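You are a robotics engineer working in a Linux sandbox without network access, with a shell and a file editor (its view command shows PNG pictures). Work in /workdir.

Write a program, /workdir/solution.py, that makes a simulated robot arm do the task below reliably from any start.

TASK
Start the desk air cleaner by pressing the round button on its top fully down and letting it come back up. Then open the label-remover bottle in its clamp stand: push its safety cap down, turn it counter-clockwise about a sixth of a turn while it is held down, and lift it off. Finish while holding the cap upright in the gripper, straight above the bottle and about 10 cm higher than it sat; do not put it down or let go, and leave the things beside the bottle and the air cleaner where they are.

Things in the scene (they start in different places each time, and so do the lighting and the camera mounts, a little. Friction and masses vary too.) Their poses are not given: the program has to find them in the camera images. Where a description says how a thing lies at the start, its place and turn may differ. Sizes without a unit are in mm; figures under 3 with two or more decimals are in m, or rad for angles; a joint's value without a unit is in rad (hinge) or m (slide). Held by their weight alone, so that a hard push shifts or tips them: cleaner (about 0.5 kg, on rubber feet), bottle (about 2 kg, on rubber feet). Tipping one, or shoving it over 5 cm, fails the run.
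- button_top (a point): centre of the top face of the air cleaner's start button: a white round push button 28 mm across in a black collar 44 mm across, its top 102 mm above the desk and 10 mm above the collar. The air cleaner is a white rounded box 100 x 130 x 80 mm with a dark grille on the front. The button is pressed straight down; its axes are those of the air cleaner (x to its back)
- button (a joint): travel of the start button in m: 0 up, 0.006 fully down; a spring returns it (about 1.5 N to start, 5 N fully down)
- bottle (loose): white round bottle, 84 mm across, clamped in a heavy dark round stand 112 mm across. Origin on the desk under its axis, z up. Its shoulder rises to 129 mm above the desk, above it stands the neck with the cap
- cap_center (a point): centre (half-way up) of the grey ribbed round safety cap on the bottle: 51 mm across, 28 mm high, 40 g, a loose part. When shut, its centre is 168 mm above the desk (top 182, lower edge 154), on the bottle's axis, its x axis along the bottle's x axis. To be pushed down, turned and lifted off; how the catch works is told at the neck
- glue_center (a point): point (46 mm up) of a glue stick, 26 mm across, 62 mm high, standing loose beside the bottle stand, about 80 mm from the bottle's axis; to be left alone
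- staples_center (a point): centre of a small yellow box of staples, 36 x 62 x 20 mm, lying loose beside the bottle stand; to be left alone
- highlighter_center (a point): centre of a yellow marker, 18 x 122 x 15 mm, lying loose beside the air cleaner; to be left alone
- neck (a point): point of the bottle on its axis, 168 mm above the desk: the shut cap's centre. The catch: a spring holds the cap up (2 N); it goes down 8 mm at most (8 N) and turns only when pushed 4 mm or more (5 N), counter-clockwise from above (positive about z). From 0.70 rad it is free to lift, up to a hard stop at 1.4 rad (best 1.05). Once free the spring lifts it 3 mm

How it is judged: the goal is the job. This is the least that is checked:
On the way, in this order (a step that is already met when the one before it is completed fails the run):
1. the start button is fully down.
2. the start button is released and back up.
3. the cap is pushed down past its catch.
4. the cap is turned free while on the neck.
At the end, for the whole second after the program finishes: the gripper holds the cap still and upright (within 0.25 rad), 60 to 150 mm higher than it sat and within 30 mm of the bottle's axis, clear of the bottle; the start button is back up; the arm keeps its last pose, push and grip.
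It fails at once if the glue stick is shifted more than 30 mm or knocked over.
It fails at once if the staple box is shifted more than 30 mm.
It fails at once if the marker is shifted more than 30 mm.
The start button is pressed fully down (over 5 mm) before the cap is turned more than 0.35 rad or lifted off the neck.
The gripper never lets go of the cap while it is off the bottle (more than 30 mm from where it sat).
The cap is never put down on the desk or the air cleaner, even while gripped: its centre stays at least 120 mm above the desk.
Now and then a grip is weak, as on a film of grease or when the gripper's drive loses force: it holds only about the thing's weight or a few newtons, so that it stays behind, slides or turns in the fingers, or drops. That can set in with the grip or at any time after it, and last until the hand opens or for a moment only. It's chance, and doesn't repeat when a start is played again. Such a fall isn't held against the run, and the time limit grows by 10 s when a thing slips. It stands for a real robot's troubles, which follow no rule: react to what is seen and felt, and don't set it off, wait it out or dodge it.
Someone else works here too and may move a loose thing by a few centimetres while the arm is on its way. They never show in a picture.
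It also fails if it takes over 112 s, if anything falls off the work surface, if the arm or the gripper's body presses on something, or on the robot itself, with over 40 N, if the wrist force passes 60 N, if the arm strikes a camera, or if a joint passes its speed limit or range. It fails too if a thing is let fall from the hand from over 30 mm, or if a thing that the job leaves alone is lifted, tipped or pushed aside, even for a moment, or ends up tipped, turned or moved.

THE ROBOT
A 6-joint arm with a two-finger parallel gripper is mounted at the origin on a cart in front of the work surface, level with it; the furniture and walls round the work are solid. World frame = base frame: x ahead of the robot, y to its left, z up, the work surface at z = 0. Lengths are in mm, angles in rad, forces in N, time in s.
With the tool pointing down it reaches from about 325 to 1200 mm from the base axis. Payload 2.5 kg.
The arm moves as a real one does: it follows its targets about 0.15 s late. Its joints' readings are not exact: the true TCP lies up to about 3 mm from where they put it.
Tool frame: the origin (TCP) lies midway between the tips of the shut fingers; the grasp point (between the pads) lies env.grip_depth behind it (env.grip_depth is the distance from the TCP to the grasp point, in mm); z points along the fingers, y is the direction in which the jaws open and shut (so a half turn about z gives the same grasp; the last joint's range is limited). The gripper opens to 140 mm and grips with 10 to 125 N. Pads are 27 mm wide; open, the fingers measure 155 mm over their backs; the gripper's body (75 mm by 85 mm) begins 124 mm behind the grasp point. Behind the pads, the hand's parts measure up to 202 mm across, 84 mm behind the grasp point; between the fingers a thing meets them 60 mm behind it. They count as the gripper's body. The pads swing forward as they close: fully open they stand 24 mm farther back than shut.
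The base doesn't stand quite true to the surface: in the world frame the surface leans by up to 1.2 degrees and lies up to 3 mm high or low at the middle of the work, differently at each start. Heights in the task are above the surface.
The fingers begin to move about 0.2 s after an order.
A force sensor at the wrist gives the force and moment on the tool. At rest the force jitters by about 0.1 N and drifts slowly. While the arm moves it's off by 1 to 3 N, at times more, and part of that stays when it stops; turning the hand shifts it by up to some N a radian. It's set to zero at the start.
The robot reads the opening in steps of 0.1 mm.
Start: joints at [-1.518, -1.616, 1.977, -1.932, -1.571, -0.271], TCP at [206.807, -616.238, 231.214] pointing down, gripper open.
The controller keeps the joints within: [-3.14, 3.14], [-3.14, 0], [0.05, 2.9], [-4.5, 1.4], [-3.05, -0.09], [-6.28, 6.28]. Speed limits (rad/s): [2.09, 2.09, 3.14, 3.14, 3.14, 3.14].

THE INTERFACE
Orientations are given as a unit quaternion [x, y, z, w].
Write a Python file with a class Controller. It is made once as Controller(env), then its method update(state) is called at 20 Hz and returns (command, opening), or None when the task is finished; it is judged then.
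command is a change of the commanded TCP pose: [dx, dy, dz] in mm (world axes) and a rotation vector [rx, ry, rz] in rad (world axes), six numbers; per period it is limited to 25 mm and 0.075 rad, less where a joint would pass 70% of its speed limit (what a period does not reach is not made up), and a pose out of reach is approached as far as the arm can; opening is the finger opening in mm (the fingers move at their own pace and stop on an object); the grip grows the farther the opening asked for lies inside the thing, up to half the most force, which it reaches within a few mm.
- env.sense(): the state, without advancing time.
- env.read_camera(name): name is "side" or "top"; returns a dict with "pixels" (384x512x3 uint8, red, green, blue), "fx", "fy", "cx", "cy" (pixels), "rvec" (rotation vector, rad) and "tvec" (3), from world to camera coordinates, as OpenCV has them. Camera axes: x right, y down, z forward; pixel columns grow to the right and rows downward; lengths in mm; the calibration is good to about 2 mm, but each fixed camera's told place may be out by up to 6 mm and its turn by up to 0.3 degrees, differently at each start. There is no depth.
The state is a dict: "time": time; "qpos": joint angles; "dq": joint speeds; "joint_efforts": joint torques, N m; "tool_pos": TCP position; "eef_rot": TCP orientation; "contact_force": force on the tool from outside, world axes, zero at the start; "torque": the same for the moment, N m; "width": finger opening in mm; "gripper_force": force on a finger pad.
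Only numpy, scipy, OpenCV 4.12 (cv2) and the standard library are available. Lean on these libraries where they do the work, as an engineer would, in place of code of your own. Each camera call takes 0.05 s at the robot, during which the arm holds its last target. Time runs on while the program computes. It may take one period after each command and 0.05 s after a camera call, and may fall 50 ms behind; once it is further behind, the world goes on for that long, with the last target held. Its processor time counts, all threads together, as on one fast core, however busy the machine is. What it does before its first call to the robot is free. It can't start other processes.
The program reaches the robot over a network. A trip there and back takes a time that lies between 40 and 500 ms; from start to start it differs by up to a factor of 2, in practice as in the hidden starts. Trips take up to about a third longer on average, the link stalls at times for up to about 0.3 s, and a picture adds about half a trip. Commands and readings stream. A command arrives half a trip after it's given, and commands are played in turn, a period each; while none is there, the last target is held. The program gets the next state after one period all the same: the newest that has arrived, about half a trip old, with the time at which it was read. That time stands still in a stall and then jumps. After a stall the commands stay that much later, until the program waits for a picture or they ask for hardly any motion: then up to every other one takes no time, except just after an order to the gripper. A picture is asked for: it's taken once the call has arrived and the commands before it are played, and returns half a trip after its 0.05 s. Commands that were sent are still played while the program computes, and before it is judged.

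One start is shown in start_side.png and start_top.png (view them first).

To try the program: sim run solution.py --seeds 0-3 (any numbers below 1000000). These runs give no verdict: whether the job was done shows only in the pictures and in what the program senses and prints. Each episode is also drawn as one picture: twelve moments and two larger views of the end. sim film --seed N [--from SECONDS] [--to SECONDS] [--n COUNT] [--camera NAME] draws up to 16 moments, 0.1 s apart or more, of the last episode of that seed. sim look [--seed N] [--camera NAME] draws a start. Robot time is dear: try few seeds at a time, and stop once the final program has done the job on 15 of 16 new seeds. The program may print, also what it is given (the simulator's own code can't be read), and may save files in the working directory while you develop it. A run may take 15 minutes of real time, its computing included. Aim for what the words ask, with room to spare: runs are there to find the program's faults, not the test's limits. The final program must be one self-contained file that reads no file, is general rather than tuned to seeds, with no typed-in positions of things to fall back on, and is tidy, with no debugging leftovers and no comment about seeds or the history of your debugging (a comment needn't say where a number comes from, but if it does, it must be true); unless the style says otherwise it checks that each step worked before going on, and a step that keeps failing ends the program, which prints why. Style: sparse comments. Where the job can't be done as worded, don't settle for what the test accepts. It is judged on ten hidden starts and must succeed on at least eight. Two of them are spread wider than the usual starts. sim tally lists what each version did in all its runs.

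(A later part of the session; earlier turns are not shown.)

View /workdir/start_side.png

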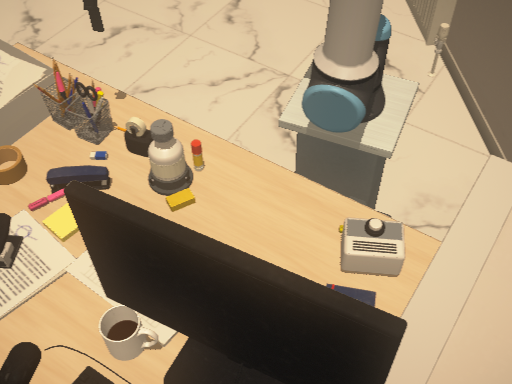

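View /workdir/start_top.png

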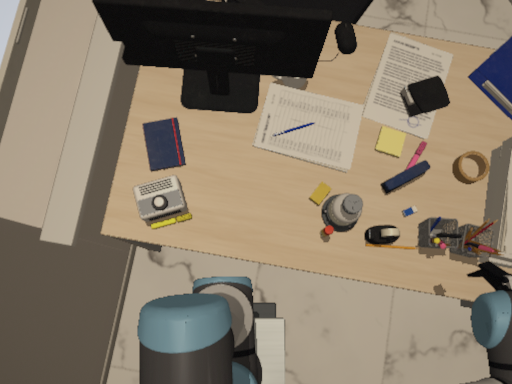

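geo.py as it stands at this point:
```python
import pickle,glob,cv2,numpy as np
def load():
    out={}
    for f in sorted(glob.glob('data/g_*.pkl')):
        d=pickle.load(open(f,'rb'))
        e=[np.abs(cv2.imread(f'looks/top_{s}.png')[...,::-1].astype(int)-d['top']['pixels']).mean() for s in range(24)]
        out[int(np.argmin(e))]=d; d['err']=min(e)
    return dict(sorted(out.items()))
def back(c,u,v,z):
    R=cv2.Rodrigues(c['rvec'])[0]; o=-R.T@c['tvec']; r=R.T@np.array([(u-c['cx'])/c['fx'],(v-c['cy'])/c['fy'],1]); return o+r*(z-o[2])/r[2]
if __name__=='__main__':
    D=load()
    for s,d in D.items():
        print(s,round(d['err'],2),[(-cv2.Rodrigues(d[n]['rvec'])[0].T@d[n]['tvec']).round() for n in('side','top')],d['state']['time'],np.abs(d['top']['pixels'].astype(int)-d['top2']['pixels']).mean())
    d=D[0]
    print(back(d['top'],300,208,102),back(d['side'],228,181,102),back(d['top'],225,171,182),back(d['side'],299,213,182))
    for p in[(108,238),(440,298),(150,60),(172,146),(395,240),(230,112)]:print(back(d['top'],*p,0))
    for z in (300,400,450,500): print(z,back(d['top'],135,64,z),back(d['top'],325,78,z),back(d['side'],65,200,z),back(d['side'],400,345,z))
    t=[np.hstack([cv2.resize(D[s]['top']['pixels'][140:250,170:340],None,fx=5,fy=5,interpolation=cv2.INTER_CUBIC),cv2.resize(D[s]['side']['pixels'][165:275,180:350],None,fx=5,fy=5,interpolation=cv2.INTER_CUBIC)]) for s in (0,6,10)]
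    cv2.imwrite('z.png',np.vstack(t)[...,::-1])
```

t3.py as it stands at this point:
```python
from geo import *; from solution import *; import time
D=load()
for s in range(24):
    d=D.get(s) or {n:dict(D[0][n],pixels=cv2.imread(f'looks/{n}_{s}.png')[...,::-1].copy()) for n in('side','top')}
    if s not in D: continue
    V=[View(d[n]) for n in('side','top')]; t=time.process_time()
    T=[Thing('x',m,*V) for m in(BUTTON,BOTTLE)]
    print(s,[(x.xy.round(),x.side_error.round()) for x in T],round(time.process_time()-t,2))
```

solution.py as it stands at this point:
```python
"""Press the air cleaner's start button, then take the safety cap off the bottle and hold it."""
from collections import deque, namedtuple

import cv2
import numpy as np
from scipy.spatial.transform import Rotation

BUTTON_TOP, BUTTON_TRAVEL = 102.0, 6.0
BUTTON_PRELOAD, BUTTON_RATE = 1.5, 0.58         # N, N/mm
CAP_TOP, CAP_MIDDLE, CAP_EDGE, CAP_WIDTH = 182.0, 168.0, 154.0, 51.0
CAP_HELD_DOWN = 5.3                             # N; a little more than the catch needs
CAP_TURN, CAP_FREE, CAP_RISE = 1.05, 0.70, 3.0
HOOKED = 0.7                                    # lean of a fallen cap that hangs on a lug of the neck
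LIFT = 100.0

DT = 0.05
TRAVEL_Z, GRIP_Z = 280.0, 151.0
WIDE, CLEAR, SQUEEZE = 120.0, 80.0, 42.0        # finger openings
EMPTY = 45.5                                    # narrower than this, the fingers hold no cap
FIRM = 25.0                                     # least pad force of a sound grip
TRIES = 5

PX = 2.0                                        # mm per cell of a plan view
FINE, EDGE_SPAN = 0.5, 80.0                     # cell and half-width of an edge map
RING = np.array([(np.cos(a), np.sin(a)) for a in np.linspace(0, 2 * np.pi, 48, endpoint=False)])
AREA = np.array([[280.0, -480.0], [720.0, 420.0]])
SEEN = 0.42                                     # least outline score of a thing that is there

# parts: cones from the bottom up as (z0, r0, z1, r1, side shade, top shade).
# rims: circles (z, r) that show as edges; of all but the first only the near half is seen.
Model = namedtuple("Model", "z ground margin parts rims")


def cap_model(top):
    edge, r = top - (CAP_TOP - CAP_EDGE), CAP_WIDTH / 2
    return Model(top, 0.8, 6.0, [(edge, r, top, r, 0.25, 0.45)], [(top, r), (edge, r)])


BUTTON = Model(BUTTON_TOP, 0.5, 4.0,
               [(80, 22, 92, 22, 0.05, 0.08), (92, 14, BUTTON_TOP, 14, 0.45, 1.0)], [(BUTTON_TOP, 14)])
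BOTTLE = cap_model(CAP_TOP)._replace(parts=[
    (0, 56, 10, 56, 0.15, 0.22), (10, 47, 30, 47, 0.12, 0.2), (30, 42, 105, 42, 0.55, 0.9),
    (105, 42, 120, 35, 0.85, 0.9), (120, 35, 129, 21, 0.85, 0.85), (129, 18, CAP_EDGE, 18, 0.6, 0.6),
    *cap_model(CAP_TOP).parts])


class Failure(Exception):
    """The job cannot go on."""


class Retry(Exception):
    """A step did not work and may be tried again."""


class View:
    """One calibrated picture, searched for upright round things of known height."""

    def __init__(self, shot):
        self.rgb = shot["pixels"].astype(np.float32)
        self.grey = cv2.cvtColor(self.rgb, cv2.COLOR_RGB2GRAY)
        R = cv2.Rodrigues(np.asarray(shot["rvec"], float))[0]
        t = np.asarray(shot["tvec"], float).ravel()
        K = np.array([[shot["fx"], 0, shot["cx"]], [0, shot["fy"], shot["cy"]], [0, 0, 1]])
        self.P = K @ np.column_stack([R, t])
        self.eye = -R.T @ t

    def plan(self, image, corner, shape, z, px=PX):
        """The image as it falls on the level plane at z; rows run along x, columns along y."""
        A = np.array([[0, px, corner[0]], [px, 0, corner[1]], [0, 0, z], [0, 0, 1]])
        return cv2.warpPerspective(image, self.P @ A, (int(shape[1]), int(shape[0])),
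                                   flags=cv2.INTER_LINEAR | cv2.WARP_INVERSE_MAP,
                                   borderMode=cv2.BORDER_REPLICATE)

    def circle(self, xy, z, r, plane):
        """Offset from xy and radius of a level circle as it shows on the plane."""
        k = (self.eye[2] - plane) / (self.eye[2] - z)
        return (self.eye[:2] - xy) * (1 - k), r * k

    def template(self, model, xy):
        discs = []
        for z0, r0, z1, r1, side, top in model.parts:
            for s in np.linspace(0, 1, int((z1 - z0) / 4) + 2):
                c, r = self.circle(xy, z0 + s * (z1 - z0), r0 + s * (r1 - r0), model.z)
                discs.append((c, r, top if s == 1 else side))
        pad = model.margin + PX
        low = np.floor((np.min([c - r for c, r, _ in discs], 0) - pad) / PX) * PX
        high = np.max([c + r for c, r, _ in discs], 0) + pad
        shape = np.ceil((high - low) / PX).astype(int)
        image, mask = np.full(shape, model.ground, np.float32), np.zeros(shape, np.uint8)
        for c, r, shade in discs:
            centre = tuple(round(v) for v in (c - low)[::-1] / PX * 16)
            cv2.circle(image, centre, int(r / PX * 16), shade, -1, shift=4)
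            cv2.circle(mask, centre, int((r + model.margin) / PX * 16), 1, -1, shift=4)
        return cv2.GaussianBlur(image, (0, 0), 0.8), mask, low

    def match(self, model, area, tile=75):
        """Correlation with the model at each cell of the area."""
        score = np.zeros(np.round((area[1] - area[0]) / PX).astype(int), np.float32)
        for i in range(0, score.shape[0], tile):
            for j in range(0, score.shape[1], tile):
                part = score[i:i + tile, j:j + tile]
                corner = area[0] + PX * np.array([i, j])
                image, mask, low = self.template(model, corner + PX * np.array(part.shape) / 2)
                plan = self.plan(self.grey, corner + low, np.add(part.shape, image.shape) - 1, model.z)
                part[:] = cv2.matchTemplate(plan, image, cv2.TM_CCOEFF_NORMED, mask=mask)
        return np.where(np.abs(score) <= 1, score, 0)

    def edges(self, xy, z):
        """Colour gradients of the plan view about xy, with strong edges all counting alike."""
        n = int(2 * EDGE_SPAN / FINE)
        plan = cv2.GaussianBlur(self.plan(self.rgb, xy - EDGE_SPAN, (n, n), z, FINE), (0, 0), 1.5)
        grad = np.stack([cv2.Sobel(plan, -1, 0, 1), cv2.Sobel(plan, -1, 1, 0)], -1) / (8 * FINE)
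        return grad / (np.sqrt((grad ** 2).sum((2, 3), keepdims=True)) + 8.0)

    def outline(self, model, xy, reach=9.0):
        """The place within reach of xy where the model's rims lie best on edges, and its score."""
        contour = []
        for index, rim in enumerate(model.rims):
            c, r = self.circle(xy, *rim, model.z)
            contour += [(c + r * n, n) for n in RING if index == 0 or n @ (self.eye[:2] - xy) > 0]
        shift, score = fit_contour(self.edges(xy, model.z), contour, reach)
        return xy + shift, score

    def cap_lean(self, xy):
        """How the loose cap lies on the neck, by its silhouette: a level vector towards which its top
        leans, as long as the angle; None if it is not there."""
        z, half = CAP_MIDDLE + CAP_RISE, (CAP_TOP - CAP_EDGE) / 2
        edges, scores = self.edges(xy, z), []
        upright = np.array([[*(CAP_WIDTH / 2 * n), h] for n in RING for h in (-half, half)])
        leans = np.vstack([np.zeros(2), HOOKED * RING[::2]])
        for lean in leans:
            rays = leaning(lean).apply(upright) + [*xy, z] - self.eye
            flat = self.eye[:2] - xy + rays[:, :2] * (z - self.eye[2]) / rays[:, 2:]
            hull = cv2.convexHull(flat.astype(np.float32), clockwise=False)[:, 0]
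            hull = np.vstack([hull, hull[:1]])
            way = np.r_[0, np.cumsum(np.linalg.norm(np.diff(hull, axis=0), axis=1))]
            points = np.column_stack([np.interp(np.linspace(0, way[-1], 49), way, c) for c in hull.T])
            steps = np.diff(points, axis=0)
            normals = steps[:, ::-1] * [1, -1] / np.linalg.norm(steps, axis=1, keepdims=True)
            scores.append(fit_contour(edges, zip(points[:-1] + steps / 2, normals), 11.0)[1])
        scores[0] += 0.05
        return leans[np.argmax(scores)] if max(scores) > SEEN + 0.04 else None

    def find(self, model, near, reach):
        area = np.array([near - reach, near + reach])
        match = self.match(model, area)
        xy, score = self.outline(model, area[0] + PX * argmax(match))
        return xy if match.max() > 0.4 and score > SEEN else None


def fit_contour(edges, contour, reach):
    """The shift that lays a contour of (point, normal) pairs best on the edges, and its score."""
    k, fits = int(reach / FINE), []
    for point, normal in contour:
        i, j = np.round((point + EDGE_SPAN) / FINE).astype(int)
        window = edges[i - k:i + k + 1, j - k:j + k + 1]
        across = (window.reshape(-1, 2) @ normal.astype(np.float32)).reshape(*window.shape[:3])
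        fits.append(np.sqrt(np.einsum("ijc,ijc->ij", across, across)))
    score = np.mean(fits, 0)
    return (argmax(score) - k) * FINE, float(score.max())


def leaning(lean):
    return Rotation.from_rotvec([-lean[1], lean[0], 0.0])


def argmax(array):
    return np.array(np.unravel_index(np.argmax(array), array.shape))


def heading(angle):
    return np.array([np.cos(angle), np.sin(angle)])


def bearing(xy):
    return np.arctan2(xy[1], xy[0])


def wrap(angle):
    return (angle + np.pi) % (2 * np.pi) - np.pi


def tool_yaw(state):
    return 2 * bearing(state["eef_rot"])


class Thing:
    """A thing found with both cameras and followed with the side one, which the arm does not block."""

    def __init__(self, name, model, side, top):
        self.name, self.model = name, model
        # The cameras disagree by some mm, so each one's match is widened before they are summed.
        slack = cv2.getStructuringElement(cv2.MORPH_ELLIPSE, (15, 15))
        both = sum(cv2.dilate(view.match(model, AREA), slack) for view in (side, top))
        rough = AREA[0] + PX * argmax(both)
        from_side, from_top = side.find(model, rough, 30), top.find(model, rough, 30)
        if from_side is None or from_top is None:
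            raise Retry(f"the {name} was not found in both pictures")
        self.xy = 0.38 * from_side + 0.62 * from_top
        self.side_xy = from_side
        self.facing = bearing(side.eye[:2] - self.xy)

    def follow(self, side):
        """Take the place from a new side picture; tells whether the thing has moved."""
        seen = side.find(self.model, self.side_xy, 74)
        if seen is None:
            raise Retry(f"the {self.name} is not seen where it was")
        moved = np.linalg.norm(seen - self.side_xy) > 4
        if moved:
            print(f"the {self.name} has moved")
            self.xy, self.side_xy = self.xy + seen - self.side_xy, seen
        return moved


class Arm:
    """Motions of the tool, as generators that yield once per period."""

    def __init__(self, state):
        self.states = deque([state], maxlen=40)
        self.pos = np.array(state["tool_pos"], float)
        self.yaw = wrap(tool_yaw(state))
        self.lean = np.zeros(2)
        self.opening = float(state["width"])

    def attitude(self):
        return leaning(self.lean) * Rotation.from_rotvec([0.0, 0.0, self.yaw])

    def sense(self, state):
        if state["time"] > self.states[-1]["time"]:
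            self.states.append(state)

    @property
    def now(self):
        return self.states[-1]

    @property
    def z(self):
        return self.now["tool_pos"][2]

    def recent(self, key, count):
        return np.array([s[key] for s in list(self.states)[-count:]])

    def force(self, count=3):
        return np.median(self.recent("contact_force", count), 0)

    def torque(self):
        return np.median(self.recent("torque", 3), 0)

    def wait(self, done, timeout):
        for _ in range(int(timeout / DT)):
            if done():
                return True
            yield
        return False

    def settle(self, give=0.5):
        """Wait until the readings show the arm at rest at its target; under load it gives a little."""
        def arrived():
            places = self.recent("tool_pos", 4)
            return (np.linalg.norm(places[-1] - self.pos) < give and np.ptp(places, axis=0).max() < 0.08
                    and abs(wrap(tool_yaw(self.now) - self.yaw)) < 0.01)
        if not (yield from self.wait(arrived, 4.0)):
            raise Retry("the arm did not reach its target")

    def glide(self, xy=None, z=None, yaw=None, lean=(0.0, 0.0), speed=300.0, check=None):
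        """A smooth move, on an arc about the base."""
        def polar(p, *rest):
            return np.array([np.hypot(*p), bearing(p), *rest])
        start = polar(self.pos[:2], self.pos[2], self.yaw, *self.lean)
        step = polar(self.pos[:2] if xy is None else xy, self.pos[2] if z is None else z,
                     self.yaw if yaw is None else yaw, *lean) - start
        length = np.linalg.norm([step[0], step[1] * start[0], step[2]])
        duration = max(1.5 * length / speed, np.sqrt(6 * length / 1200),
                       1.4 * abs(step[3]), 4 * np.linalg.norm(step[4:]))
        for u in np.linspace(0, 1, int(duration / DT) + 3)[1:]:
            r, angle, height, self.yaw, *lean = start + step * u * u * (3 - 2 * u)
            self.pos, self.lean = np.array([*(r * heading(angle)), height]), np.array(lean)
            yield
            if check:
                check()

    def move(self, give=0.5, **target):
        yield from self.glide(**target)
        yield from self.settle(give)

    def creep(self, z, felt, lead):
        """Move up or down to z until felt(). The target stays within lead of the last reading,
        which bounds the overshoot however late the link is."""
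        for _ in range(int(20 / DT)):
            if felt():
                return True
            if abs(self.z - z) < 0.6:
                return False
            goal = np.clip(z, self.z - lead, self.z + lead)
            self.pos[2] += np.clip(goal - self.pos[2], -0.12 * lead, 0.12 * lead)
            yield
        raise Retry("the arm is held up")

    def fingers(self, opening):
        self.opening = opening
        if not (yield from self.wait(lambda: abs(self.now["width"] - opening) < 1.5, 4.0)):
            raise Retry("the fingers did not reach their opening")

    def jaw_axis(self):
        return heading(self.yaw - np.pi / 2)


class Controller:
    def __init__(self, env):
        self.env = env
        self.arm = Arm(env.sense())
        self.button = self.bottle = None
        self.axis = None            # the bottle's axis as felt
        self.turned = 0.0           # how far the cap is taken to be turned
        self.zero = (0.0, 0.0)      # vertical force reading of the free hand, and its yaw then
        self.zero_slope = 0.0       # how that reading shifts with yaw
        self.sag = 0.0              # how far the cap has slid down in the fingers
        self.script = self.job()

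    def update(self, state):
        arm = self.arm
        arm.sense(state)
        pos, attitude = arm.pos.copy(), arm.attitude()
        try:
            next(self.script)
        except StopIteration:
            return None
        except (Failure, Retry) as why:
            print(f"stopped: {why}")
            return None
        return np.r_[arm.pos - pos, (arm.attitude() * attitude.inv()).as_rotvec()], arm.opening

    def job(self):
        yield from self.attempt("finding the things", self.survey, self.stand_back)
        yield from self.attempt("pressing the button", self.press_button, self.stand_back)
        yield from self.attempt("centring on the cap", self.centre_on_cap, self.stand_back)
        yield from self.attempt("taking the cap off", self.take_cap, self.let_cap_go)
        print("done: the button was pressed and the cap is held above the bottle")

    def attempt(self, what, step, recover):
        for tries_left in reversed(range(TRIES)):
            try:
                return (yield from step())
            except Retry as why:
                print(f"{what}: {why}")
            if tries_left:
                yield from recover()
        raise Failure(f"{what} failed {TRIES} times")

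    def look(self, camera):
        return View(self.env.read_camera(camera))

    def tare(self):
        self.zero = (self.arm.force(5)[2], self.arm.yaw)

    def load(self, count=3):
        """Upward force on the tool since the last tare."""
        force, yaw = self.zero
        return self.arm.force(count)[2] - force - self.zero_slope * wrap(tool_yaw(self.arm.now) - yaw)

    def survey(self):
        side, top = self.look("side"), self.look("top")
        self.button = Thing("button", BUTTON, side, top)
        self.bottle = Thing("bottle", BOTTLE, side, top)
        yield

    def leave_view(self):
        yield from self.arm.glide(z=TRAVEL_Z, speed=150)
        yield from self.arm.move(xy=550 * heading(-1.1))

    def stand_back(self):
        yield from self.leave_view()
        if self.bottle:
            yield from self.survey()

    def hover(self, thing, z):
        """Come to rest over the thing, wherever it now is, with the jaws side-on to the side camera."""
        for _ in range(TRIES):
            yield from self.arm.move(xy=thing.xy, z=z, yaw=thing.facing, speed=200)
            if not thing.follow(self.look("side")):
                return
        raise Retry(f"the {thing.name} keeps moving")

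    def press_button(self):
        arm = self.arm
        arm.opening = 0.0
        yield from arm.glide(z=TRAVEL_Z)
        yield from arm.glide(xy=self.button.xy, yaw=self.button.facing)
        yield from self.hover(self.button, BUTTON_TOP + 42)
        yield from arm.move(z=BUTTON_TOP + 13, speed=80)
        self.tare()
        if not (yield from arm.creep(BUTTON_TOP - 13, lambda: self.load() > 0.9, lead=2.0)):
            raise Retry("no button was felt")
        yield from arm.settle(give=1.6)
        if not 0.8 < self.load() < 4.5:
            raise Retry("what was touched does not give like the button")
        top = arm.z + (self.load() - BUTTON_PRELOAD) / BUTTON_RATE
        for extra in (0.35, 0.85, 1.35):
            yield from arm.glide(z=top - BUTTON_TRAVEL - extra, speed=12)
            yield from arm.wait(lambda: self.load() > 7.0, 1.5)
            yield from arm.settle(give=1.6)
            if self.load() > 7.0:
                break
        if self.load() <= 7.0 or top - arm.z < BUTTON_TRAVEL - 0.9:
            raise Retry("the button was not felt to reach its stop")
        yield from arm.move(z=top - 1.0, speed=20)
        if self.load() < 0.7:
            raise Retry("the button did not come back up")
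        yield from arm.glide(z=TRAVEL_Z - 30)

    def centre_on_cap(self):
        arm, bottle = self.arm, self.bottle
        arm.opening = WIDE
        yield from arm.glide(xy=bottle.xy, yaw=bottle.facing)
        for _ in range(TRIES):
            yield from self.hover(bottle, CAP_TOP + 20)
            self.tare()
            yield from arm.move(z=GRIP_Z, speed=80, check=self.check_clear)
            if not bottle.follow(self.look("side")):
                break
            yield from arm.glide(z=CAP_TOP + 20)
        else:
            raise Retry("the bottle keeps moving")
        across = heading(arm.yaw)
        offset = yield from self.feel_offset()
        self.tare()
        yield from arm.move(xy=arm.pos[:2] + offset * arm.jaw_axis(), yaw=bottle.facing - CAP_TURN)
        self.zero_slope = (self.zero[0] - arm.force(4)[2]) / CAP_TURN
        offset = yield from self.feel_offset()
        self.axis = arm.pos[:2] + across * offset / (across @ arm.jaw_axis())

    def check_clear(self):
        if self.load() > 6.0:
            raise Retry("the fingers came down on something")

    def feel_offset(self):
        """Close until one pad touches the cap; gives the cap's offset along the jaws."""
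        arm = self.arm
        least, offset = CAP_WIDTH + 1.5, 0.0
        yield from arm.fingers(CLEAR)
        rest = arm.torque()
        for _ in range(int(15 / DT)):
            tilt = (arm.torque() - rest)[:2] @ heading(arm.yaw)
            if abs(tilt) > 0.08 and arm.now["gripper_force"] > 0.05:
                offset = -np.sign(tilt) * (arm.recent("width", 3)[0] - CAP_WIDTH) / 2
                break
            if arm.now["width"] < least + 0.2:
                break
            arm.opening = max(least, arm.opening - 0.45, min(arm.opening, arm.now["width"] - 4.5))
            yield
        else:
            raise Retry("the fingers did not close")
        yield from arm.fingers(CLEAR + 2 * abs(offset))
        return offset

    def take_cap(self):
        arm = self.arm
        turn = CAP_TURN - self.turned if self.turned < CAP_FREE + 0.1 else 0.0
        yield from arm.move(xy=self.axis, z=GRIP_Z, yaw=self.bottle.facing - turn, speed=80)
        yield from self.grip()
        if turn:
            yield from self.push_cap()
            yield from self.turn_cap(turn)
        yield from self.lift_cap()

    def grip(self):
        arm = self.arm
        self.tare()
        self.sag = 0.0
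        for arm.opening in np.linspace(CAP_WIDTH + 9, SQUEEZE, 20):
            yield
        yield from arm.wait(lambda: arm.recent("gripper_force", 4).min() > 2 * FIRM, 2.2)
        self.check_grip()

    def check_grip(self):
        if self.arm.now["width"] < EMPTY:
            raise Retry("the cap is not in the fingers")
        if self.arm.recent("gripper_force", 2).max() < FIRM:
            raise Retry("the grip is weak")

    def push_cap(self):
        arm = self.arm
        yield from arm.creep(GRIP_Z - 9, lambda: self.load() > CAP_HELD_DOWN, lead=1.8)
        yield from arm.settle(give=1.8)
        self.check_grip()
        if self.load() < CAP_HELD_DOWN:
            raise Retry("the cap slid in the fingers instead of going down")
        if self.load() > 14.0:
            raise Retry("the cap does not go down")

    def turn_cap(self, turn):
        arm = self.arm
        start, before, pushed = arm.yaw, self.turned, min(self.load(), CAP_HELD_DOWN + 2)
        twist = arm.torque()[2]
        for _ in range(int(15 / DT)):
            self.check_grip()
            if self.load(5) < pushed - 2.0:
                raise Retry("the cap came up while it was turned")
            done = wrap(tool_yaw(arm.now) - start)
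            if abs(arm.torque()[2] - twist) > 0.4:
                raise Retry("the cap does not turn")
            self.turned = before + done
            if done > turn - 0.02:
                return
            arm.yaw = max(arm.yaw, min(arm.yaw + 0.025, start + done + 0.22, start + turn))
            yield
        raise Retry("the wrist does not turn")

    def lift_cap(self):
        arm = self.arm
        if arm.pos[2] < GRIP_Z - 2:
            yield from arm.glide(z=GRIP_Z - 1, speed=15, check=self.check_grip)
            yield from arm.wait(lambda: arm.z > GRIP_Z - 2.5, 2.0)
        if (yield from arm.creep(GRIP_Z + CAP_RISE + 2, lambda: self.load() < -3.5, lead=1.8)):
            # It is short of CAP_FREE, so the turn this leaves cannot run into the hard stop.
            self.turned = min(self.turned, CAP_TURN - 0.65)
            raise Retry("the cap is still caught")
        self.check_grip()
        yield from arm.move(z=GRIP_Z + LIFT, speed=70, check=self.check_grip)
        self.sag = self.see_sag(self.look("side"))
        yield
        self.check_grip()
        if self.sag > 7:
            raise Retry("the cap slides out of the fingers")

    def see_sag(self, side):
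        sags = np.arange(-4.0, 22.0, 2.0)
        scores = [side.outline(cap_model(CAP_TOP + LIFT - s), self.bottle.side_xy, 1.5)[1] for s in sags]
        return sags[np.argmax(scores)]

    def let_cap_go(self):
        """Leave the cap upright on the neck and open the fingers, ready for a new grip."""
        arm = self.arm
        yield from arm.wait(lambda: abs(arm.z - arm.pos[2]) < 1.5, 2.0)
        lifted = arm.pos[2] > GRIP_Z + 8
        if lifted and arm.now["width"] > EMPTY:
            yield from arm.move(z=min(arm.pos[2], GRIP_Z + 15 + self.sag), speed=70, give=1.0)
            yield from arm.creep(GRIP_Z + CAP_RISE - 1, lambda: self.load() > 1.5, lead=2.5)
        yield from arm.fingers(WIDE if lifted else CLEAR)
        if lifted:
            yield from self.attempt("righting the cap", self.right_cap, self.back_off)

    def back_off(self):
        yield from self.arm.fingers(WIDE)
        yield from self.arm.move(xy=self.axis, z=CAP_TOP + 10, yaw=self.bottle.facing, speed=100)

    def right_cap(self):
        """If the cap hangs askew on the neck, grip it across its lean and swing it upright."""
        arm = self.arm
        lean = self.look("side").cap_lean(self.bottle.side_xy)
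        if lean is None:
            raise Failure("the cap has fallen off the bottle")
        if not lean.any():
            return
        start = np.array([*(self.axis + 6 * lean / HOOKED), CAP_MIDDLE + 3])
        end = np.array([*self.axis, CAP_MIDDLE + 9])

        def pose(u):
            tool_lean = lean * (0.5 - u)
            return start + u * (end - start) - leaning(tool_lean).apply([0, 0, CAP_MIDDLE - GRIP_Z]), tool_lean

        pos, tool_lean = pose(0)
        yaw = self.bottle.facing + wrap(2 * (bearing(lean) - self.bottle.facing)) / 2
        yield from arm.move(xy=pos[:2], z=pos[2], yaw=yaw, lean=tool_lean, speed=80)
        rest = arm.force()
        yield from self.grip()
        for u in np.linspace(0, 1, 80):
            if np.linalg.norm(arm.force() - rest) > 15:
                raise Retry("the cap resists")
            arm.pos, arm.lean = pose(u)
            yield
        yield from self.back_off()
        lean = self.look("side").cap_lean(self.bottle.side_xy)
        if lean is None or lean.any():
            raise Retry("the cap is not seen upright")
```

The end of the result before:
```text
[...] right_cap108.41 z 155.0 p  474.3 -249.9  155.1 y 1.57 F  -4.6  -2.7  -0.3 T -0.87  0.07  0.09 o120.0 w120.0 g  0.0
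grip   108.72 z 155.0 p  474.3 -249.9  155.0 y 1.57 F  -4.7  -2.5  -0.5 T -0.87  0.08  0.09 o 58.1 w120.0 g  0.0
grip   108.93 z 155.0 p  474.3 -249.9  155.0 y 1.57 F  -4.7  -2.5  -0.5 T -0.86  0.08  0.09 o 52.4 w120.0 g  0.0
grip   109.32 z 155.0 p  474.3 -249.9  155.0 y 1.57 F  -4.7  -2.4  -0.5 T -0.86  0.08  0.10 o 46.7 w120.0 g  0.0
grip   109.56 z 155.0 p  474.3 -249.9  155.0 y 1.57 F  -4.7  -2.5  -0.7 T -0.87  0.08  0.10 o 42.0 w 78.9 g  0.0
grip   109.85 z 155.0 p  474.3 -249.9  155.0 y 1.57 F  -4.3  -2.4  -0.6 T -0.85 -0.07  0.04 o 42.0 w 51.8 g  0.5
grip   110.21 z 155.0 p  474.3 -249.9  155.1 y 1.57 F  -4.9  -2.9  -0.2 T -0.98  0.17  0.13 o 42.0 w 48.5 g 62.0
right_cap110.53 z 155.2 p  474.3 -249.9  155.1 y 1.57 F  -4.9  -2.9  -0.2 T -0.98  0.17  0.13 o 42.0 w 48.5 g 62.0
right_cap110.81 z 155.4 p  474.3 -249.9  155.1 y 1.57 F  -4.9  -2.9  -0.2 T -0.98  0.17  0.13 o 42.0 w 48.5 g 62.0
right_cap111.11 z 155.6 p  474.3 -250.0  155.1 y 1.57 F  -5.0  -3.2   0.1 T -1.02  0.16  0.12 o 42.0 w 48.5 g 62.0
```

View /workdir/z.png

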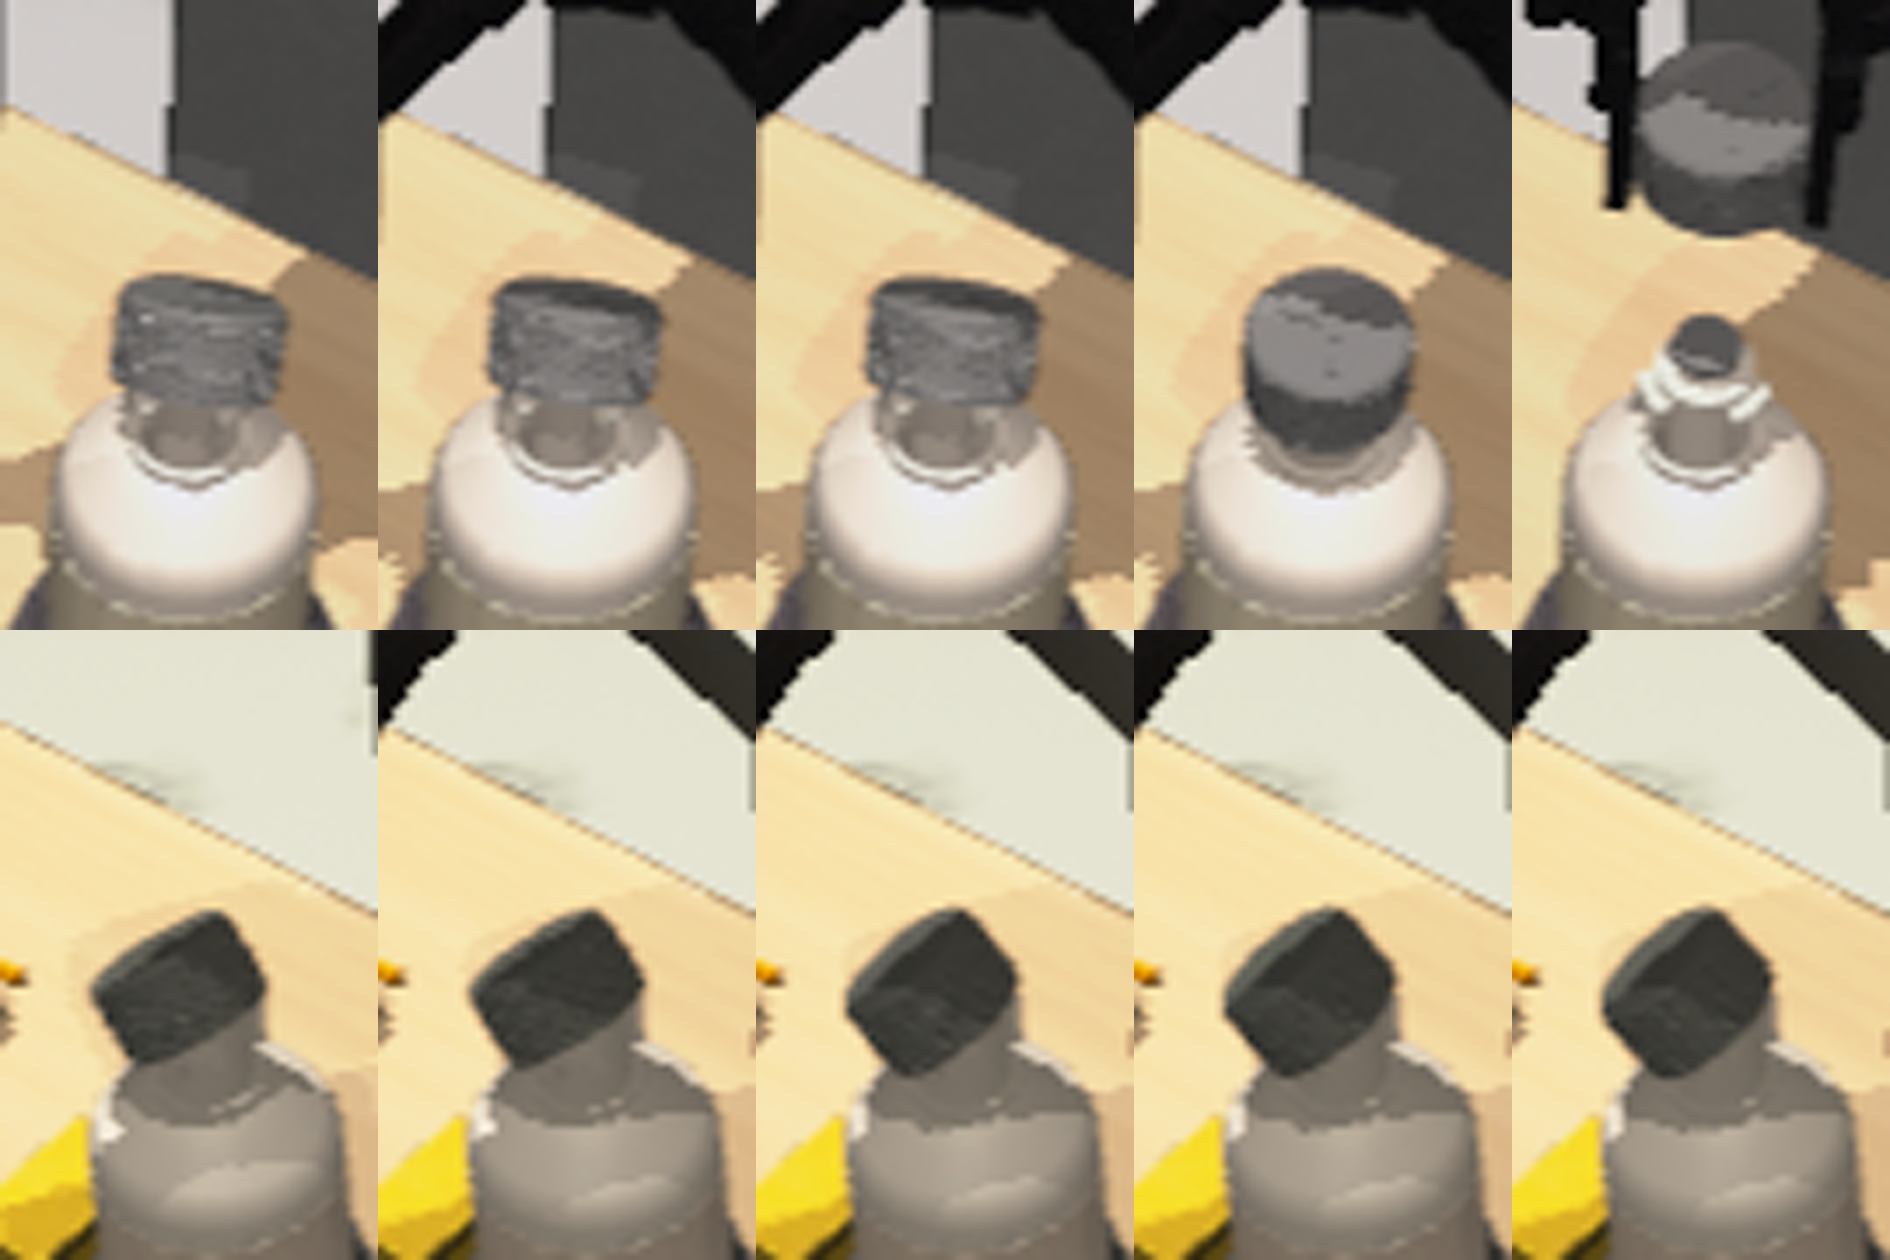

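```bash
cd /workdir; python3 - <<'E'
s=open('solution.py').read()
def rep(a,b):
    global s
    assert s.count(a)==1,(s.count(a),a); s=s.replace(a,b)
rep("CAP_MIDDLE + 9])","CAP_MIDDLE + 16])")
rep('''        rest = arm.force()
''','''        rest, give = arm.force(), 0.0
''')
rep('''            if np.linalg.norm(arm.force() - rest) > 15:
                raise Retry("the cap resists")
            arm.pos, arm.lean = pose(u)
''','''            force = arm.force() - rest
            if np.linalg.norm(force) > 18:
                raise Retry("the cap resists")
            give = np.clip(give + 0.25 * force[2] * DT, -8, 8)
            arm.pos, arm.lean = pose(u)
            arm.pos[2] += give
''')
rep('''            yield from arm.move(z=min(arm.pos[2], GRIP_Z + 15 + self.sag), speed=70, give=1.0)
            yield from arm.creep(GRIP_Z + CAP_RISE - 1, lambda: self.load() > 1.5, lead=2.5)
''','''            yield from arm.move(z=min(arm.pos[2], CAP_TOP + 20), speed=80)
            yield from arm.creep(GRIP_Z + CAP_RISE, lambda: self.load() > 1.8 or arm.now["width"] < EMPTY, lead=6.0)
''')
rep("        self.sag = 0.0              # how far the cap has slid down in the fingers\n","")
rep("        self.sag = 0.0\n","")
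rep("self.sag = self.see_sag","sag = self.see_sag"); rep("self.sag > 7","sag > 7")
rep("    def see_sag(self, side):\n",'    def see_sag(self, side):\n        """How far below its due height the lifted cap is seen."""\n')
rep("arm.opening - 0.45, min(arm.opening, arm.now[\"width\"] - 4.5)","arm.opening - 0.55, min(arm.opening, arm.now[\"width\"] - 5.5)")
rep("BUTTON_TOP + 42","BUTTON_TOP + 50")
rep("        yield from self.arm.move(xy=550 * heading(-1.1))\n","")
rep("    def leave_view(self):\n        yield from self.arm.glide(z=TRAVEL_Z, speed=150)\n\n","")
rep("        yield from self.leave_view()\n","        yield from self.arm.glide(z=TRAVEL_Z, speed=150)\n        yield from self.arm.move(xy=self.home)\n")
rep("        self.button = self.bottle = None\n","        self.home = self.arm.pos[:2].copy()\n        self.button = self.bottle = None\n")
rep("match.max() > 0.4 and score > SEEN","match.max() > 0.4 and score > 0.3")
rep("max(scores) > SEEN + 0.04","max(scores) > 0.4")
rep("SEEN = 0.42                                     # least outline score of a thing that is there\n","")
open('solution.py','w').write(s)
E
seq 24 119 | xargs -P1 -I{} sh -c 'for c in side top; do p=$(sim look --seed {} --camera $c | cut -d" " -f2); mv $p looks/${c}_{}.png; done'
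cat > t5.py <<'E'
from geo import *; from solution import *
D=load(); R=[]; A=np.array([[240.,-520],[760,460]])
for s in range(120):
    V=[View(dict(D[0][n],pixels=cv2.imread(f'looks/{n}_{s}.png')[...,::-1].copy())) for n in('side','top')]; r=[]
    for m in (BUTTON,BOTTLE):
        P=[]
        for v in V:
            sc=v.match(m,A); ij=argmax(sc); p=A[0]+PX*ij; q,e=v.outline(m,p); r+=[sc.max(),e]; P.append(q)
        r+=[np.linalg.norm(P[0]-P[1]),*P[1]]
    R.append(r)
    if min(r[0],r[2],r[7],r[9])<.62 or min(r[1],r[3],r[8],r[10])<.48 or max(r[4],r[11])>90: print(s,np.round(r,2).tolist())
R=np.array(R); np.set_printoptions(suppress=True,linewidth=200); print(R.min(0).round(2)); print(R.max(0).round(2))
E
python3 t5.py
```

```bash
cd /workdir; (cat solution.py dev_tail.py drop_tail.py; echo "OFF,DIR=4,3.14") > drop.py; sim run drop.py --seeds 7-8
```

```text
9 [0.89, 0.81, 0.76, 0.85, 62.3, 477.5, 136.0, 0.76, 0.67, 0.54, 0.61, 43.08, 533.5, -84.5]
11 [0.89, 0.74, 0.86, 0.86, 40.0, 475.0, -238.0, 0.73, 0.44, 0.76, 0.69, 37.05, 449.5, 55.0]
12 [0.88, 0.82, 0.8, 0.86, 51.09, 479.5, 197.0, 0.79, 0.71, 0.61, 0.64, 45.21, 409.5, -177.5]
21 [0.86, 0.81, 0.82, 0.83, 51.04, 476.5, -126.0, 0.7, 0.74, 0.61, 0.6, 41.11, 578.5, 60.0]
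24 [0.79, 0.83, 0.78, 0.82, 36.47, 561.0, 23.0, 0.78, 0.62, 0.59, 0.57, 21.01, 419.0, -233.5]
25 [0.84, 0.67, 0.87, 0.8, 55.71, 412.5, -190.0, 0.72, 0.53, 0.61, 0.61, 52.2, 493.5, -37.0]
27 [0.88, 0.82, 0.77, 0.85, 74.96, 526.5, -13.5, 0.76, 0.71, 0.59, 0.62, 77.19, 530.0, -202.5]
31 [0.88, 0.8, 0.8, 0.84, 21.95, 447.5, 121.5, 0.73, 0.68, 0.5, 0.64, 26.71, 519.0, -204.0]
32 [0.86, 0.82, 0.76, 0.84, 63.02, 540.0, 38.0, 0.7, 0.59, 0.59, 0.62, 60.81, 412.0, -235.0]
42 [0.89, 0.76, 0.82, 0.81, 27.61, 468.5, -170.5, 0.67, 0.65, 0.54, 0.61, 19.7, 491.0, 104.5]
46 [0.93, 0.76, 0.81, 0.85, 64.02, 446.5, -252.5, 0.52, 0.72, 0.79, 0.67, 44.16, 665.5, 43.0]
49 [0.88, 0.72, 0.8, 0.83, 25.5, 459.0, -182.5, 0.61, 0.13, 0.76, 0.61, 269.72, 477.0, 158.0]
50 [0.88, 0.77, 0.82, 0.86, 17.5, 504.5, -160.0, 0.64, 0.7, 0.61, 0.63, 25.58, 587.5, 62.0]
51 [0.85, 0.79, 0.79, 0.84, 71.7, 464.5, 79.5, 0.69, 0.72, 0.6, 0.56, 74.06, 400.5, -180.0]
55 [0.89, 0.83, 0.8, 0.85, 64.99, 446.0, 159.0, 0.77, 0.68, 0.6, 0.64, 91.44, 456.0, -229.0]
61 [0.87, 0.81, 0.8, 0.84, 26.62, 456.5, 89.0, 0.69, 0.71, 0.61, 0.63, 23.71, 555.0, -63.0]
63 [0.9, 0.81, 0.84, 0.82, 38.55, 443.0, 68.5, 0.81, 0.68, 0.57, 0.59, 32.7, 451.0, -278.0]
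75 [0.93, 0.77, 0.77, 0.85, 16.51, 401.0, -181.5, 0.8, 0.72, 0.62, 0.67, 22.46, 557.0, 18.5]
83 [0.89, 0.77, 0.84, 0.82, 63.05, 493.0, -207.5, 0.86, 0.73, 0.61, 0.6, 63.7, 555.0, 45.0]
88 [0.88, 0.82, 0.8, 0.85, 21.78, 449.5, 260.0, 0.75, 0.65, 0.61, 0.59, 27.2, 401.5, -250.0]
90 [0.82, 0.47, 0.7, 0.76, 117.71, 440.0, -150.5, 0.77, 0.43, 0.7, 0.56, 52.2, 540.0, 43.5]
94 [0.79, 0.38, 0.77, 0.81, 528.25, 483.5, 78.5, 0.75, 0.65, 0.72, 0.57, 30.57, 474.5, -244.5]
100 [0.91, 0.78, 0.84, 0.8, 79.73, 533.5, -193.0, 0.78, 0.7, 0.56, 0.64, 54.78, 487.5, 115.5]
102 [0.91, 0.76, 0.87, 0.84, 40.39, 478.0, -232.0, 0.8, 0.54, 0.52, 0.56, 47.65, 555.0, 52.0]
104 [0.9, 0.8, 0.85, 0.86, 60.17, 484.5, -109.0, 0.8, 0.72, 0.84, 0.64, 91.57, 512.5, 178.5]
108 [0.93, 0.77, 0.87, 0.86, 57.28, 342.0, -282.0, 0.71, 0.71, 0.57, 0.63, 66.44, 552.5, 115.0]
119 [0.86, 0.83, 0.81, 0.85, 27.61, 427.0, -196.5, 0.68, 0.46, 0.64, 0.67, 31.95, 437.5, 91.5]
[   0.79    0.38    0.7     0.76    4.95  342.   -300.5     0.52    0.13    0.5     0.53    9.34  383.   -324.  ]
[  0.94   0.87   0.91   0.87 528.25 610.   273.     0.88   0.76   0.89   0.72 269.72 665.5  249.  ]
```

```text
seed 7: stopped at 112.01 s: out of time (112.01 s, 0.56 s of it while the program computed)
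  peaks (forces smoothed over 0.04 s; joint_speed as a share of its limit): {'wrist_N': 14.26, 'joint_speed': 0.38}
  printed:
    logs/18675_4737.pkl
    offset 1.4
    offset 0.0
    taking the cap off: the cap is not in the fingers
    righting the cap: the cap is not seen upright
    righting the cap: the cap is not seen upright
    righting the cap: the cap is not seen upright
seed 8: stopped at 112.01 s: out of time (112.01 s, 0.82 s of it while the program computed)
  peaks (forces smoothed over 0.04 s; joint_speed as a share of its limit): {'wrist_N': 17.24, 'joint_speed': 0.32}
  printed:
    logs/18675_4736.pkl
    the button has moved
    offset -3.8
    offset -3.0
    taking the cap off: the cap is not in the fingers
    righting the cap: the cap is not seen upright
    righting the cap: the cap is not seen upright
    righting the cap: the cap is not seen upright
    righting the cap: the cap is not in the fingers
seed 7 drawn, picture: /workdir/pics/film_24_7.png
seed 8 drawn, picture: /workdir/pics/film_24_8.png
2 run
```

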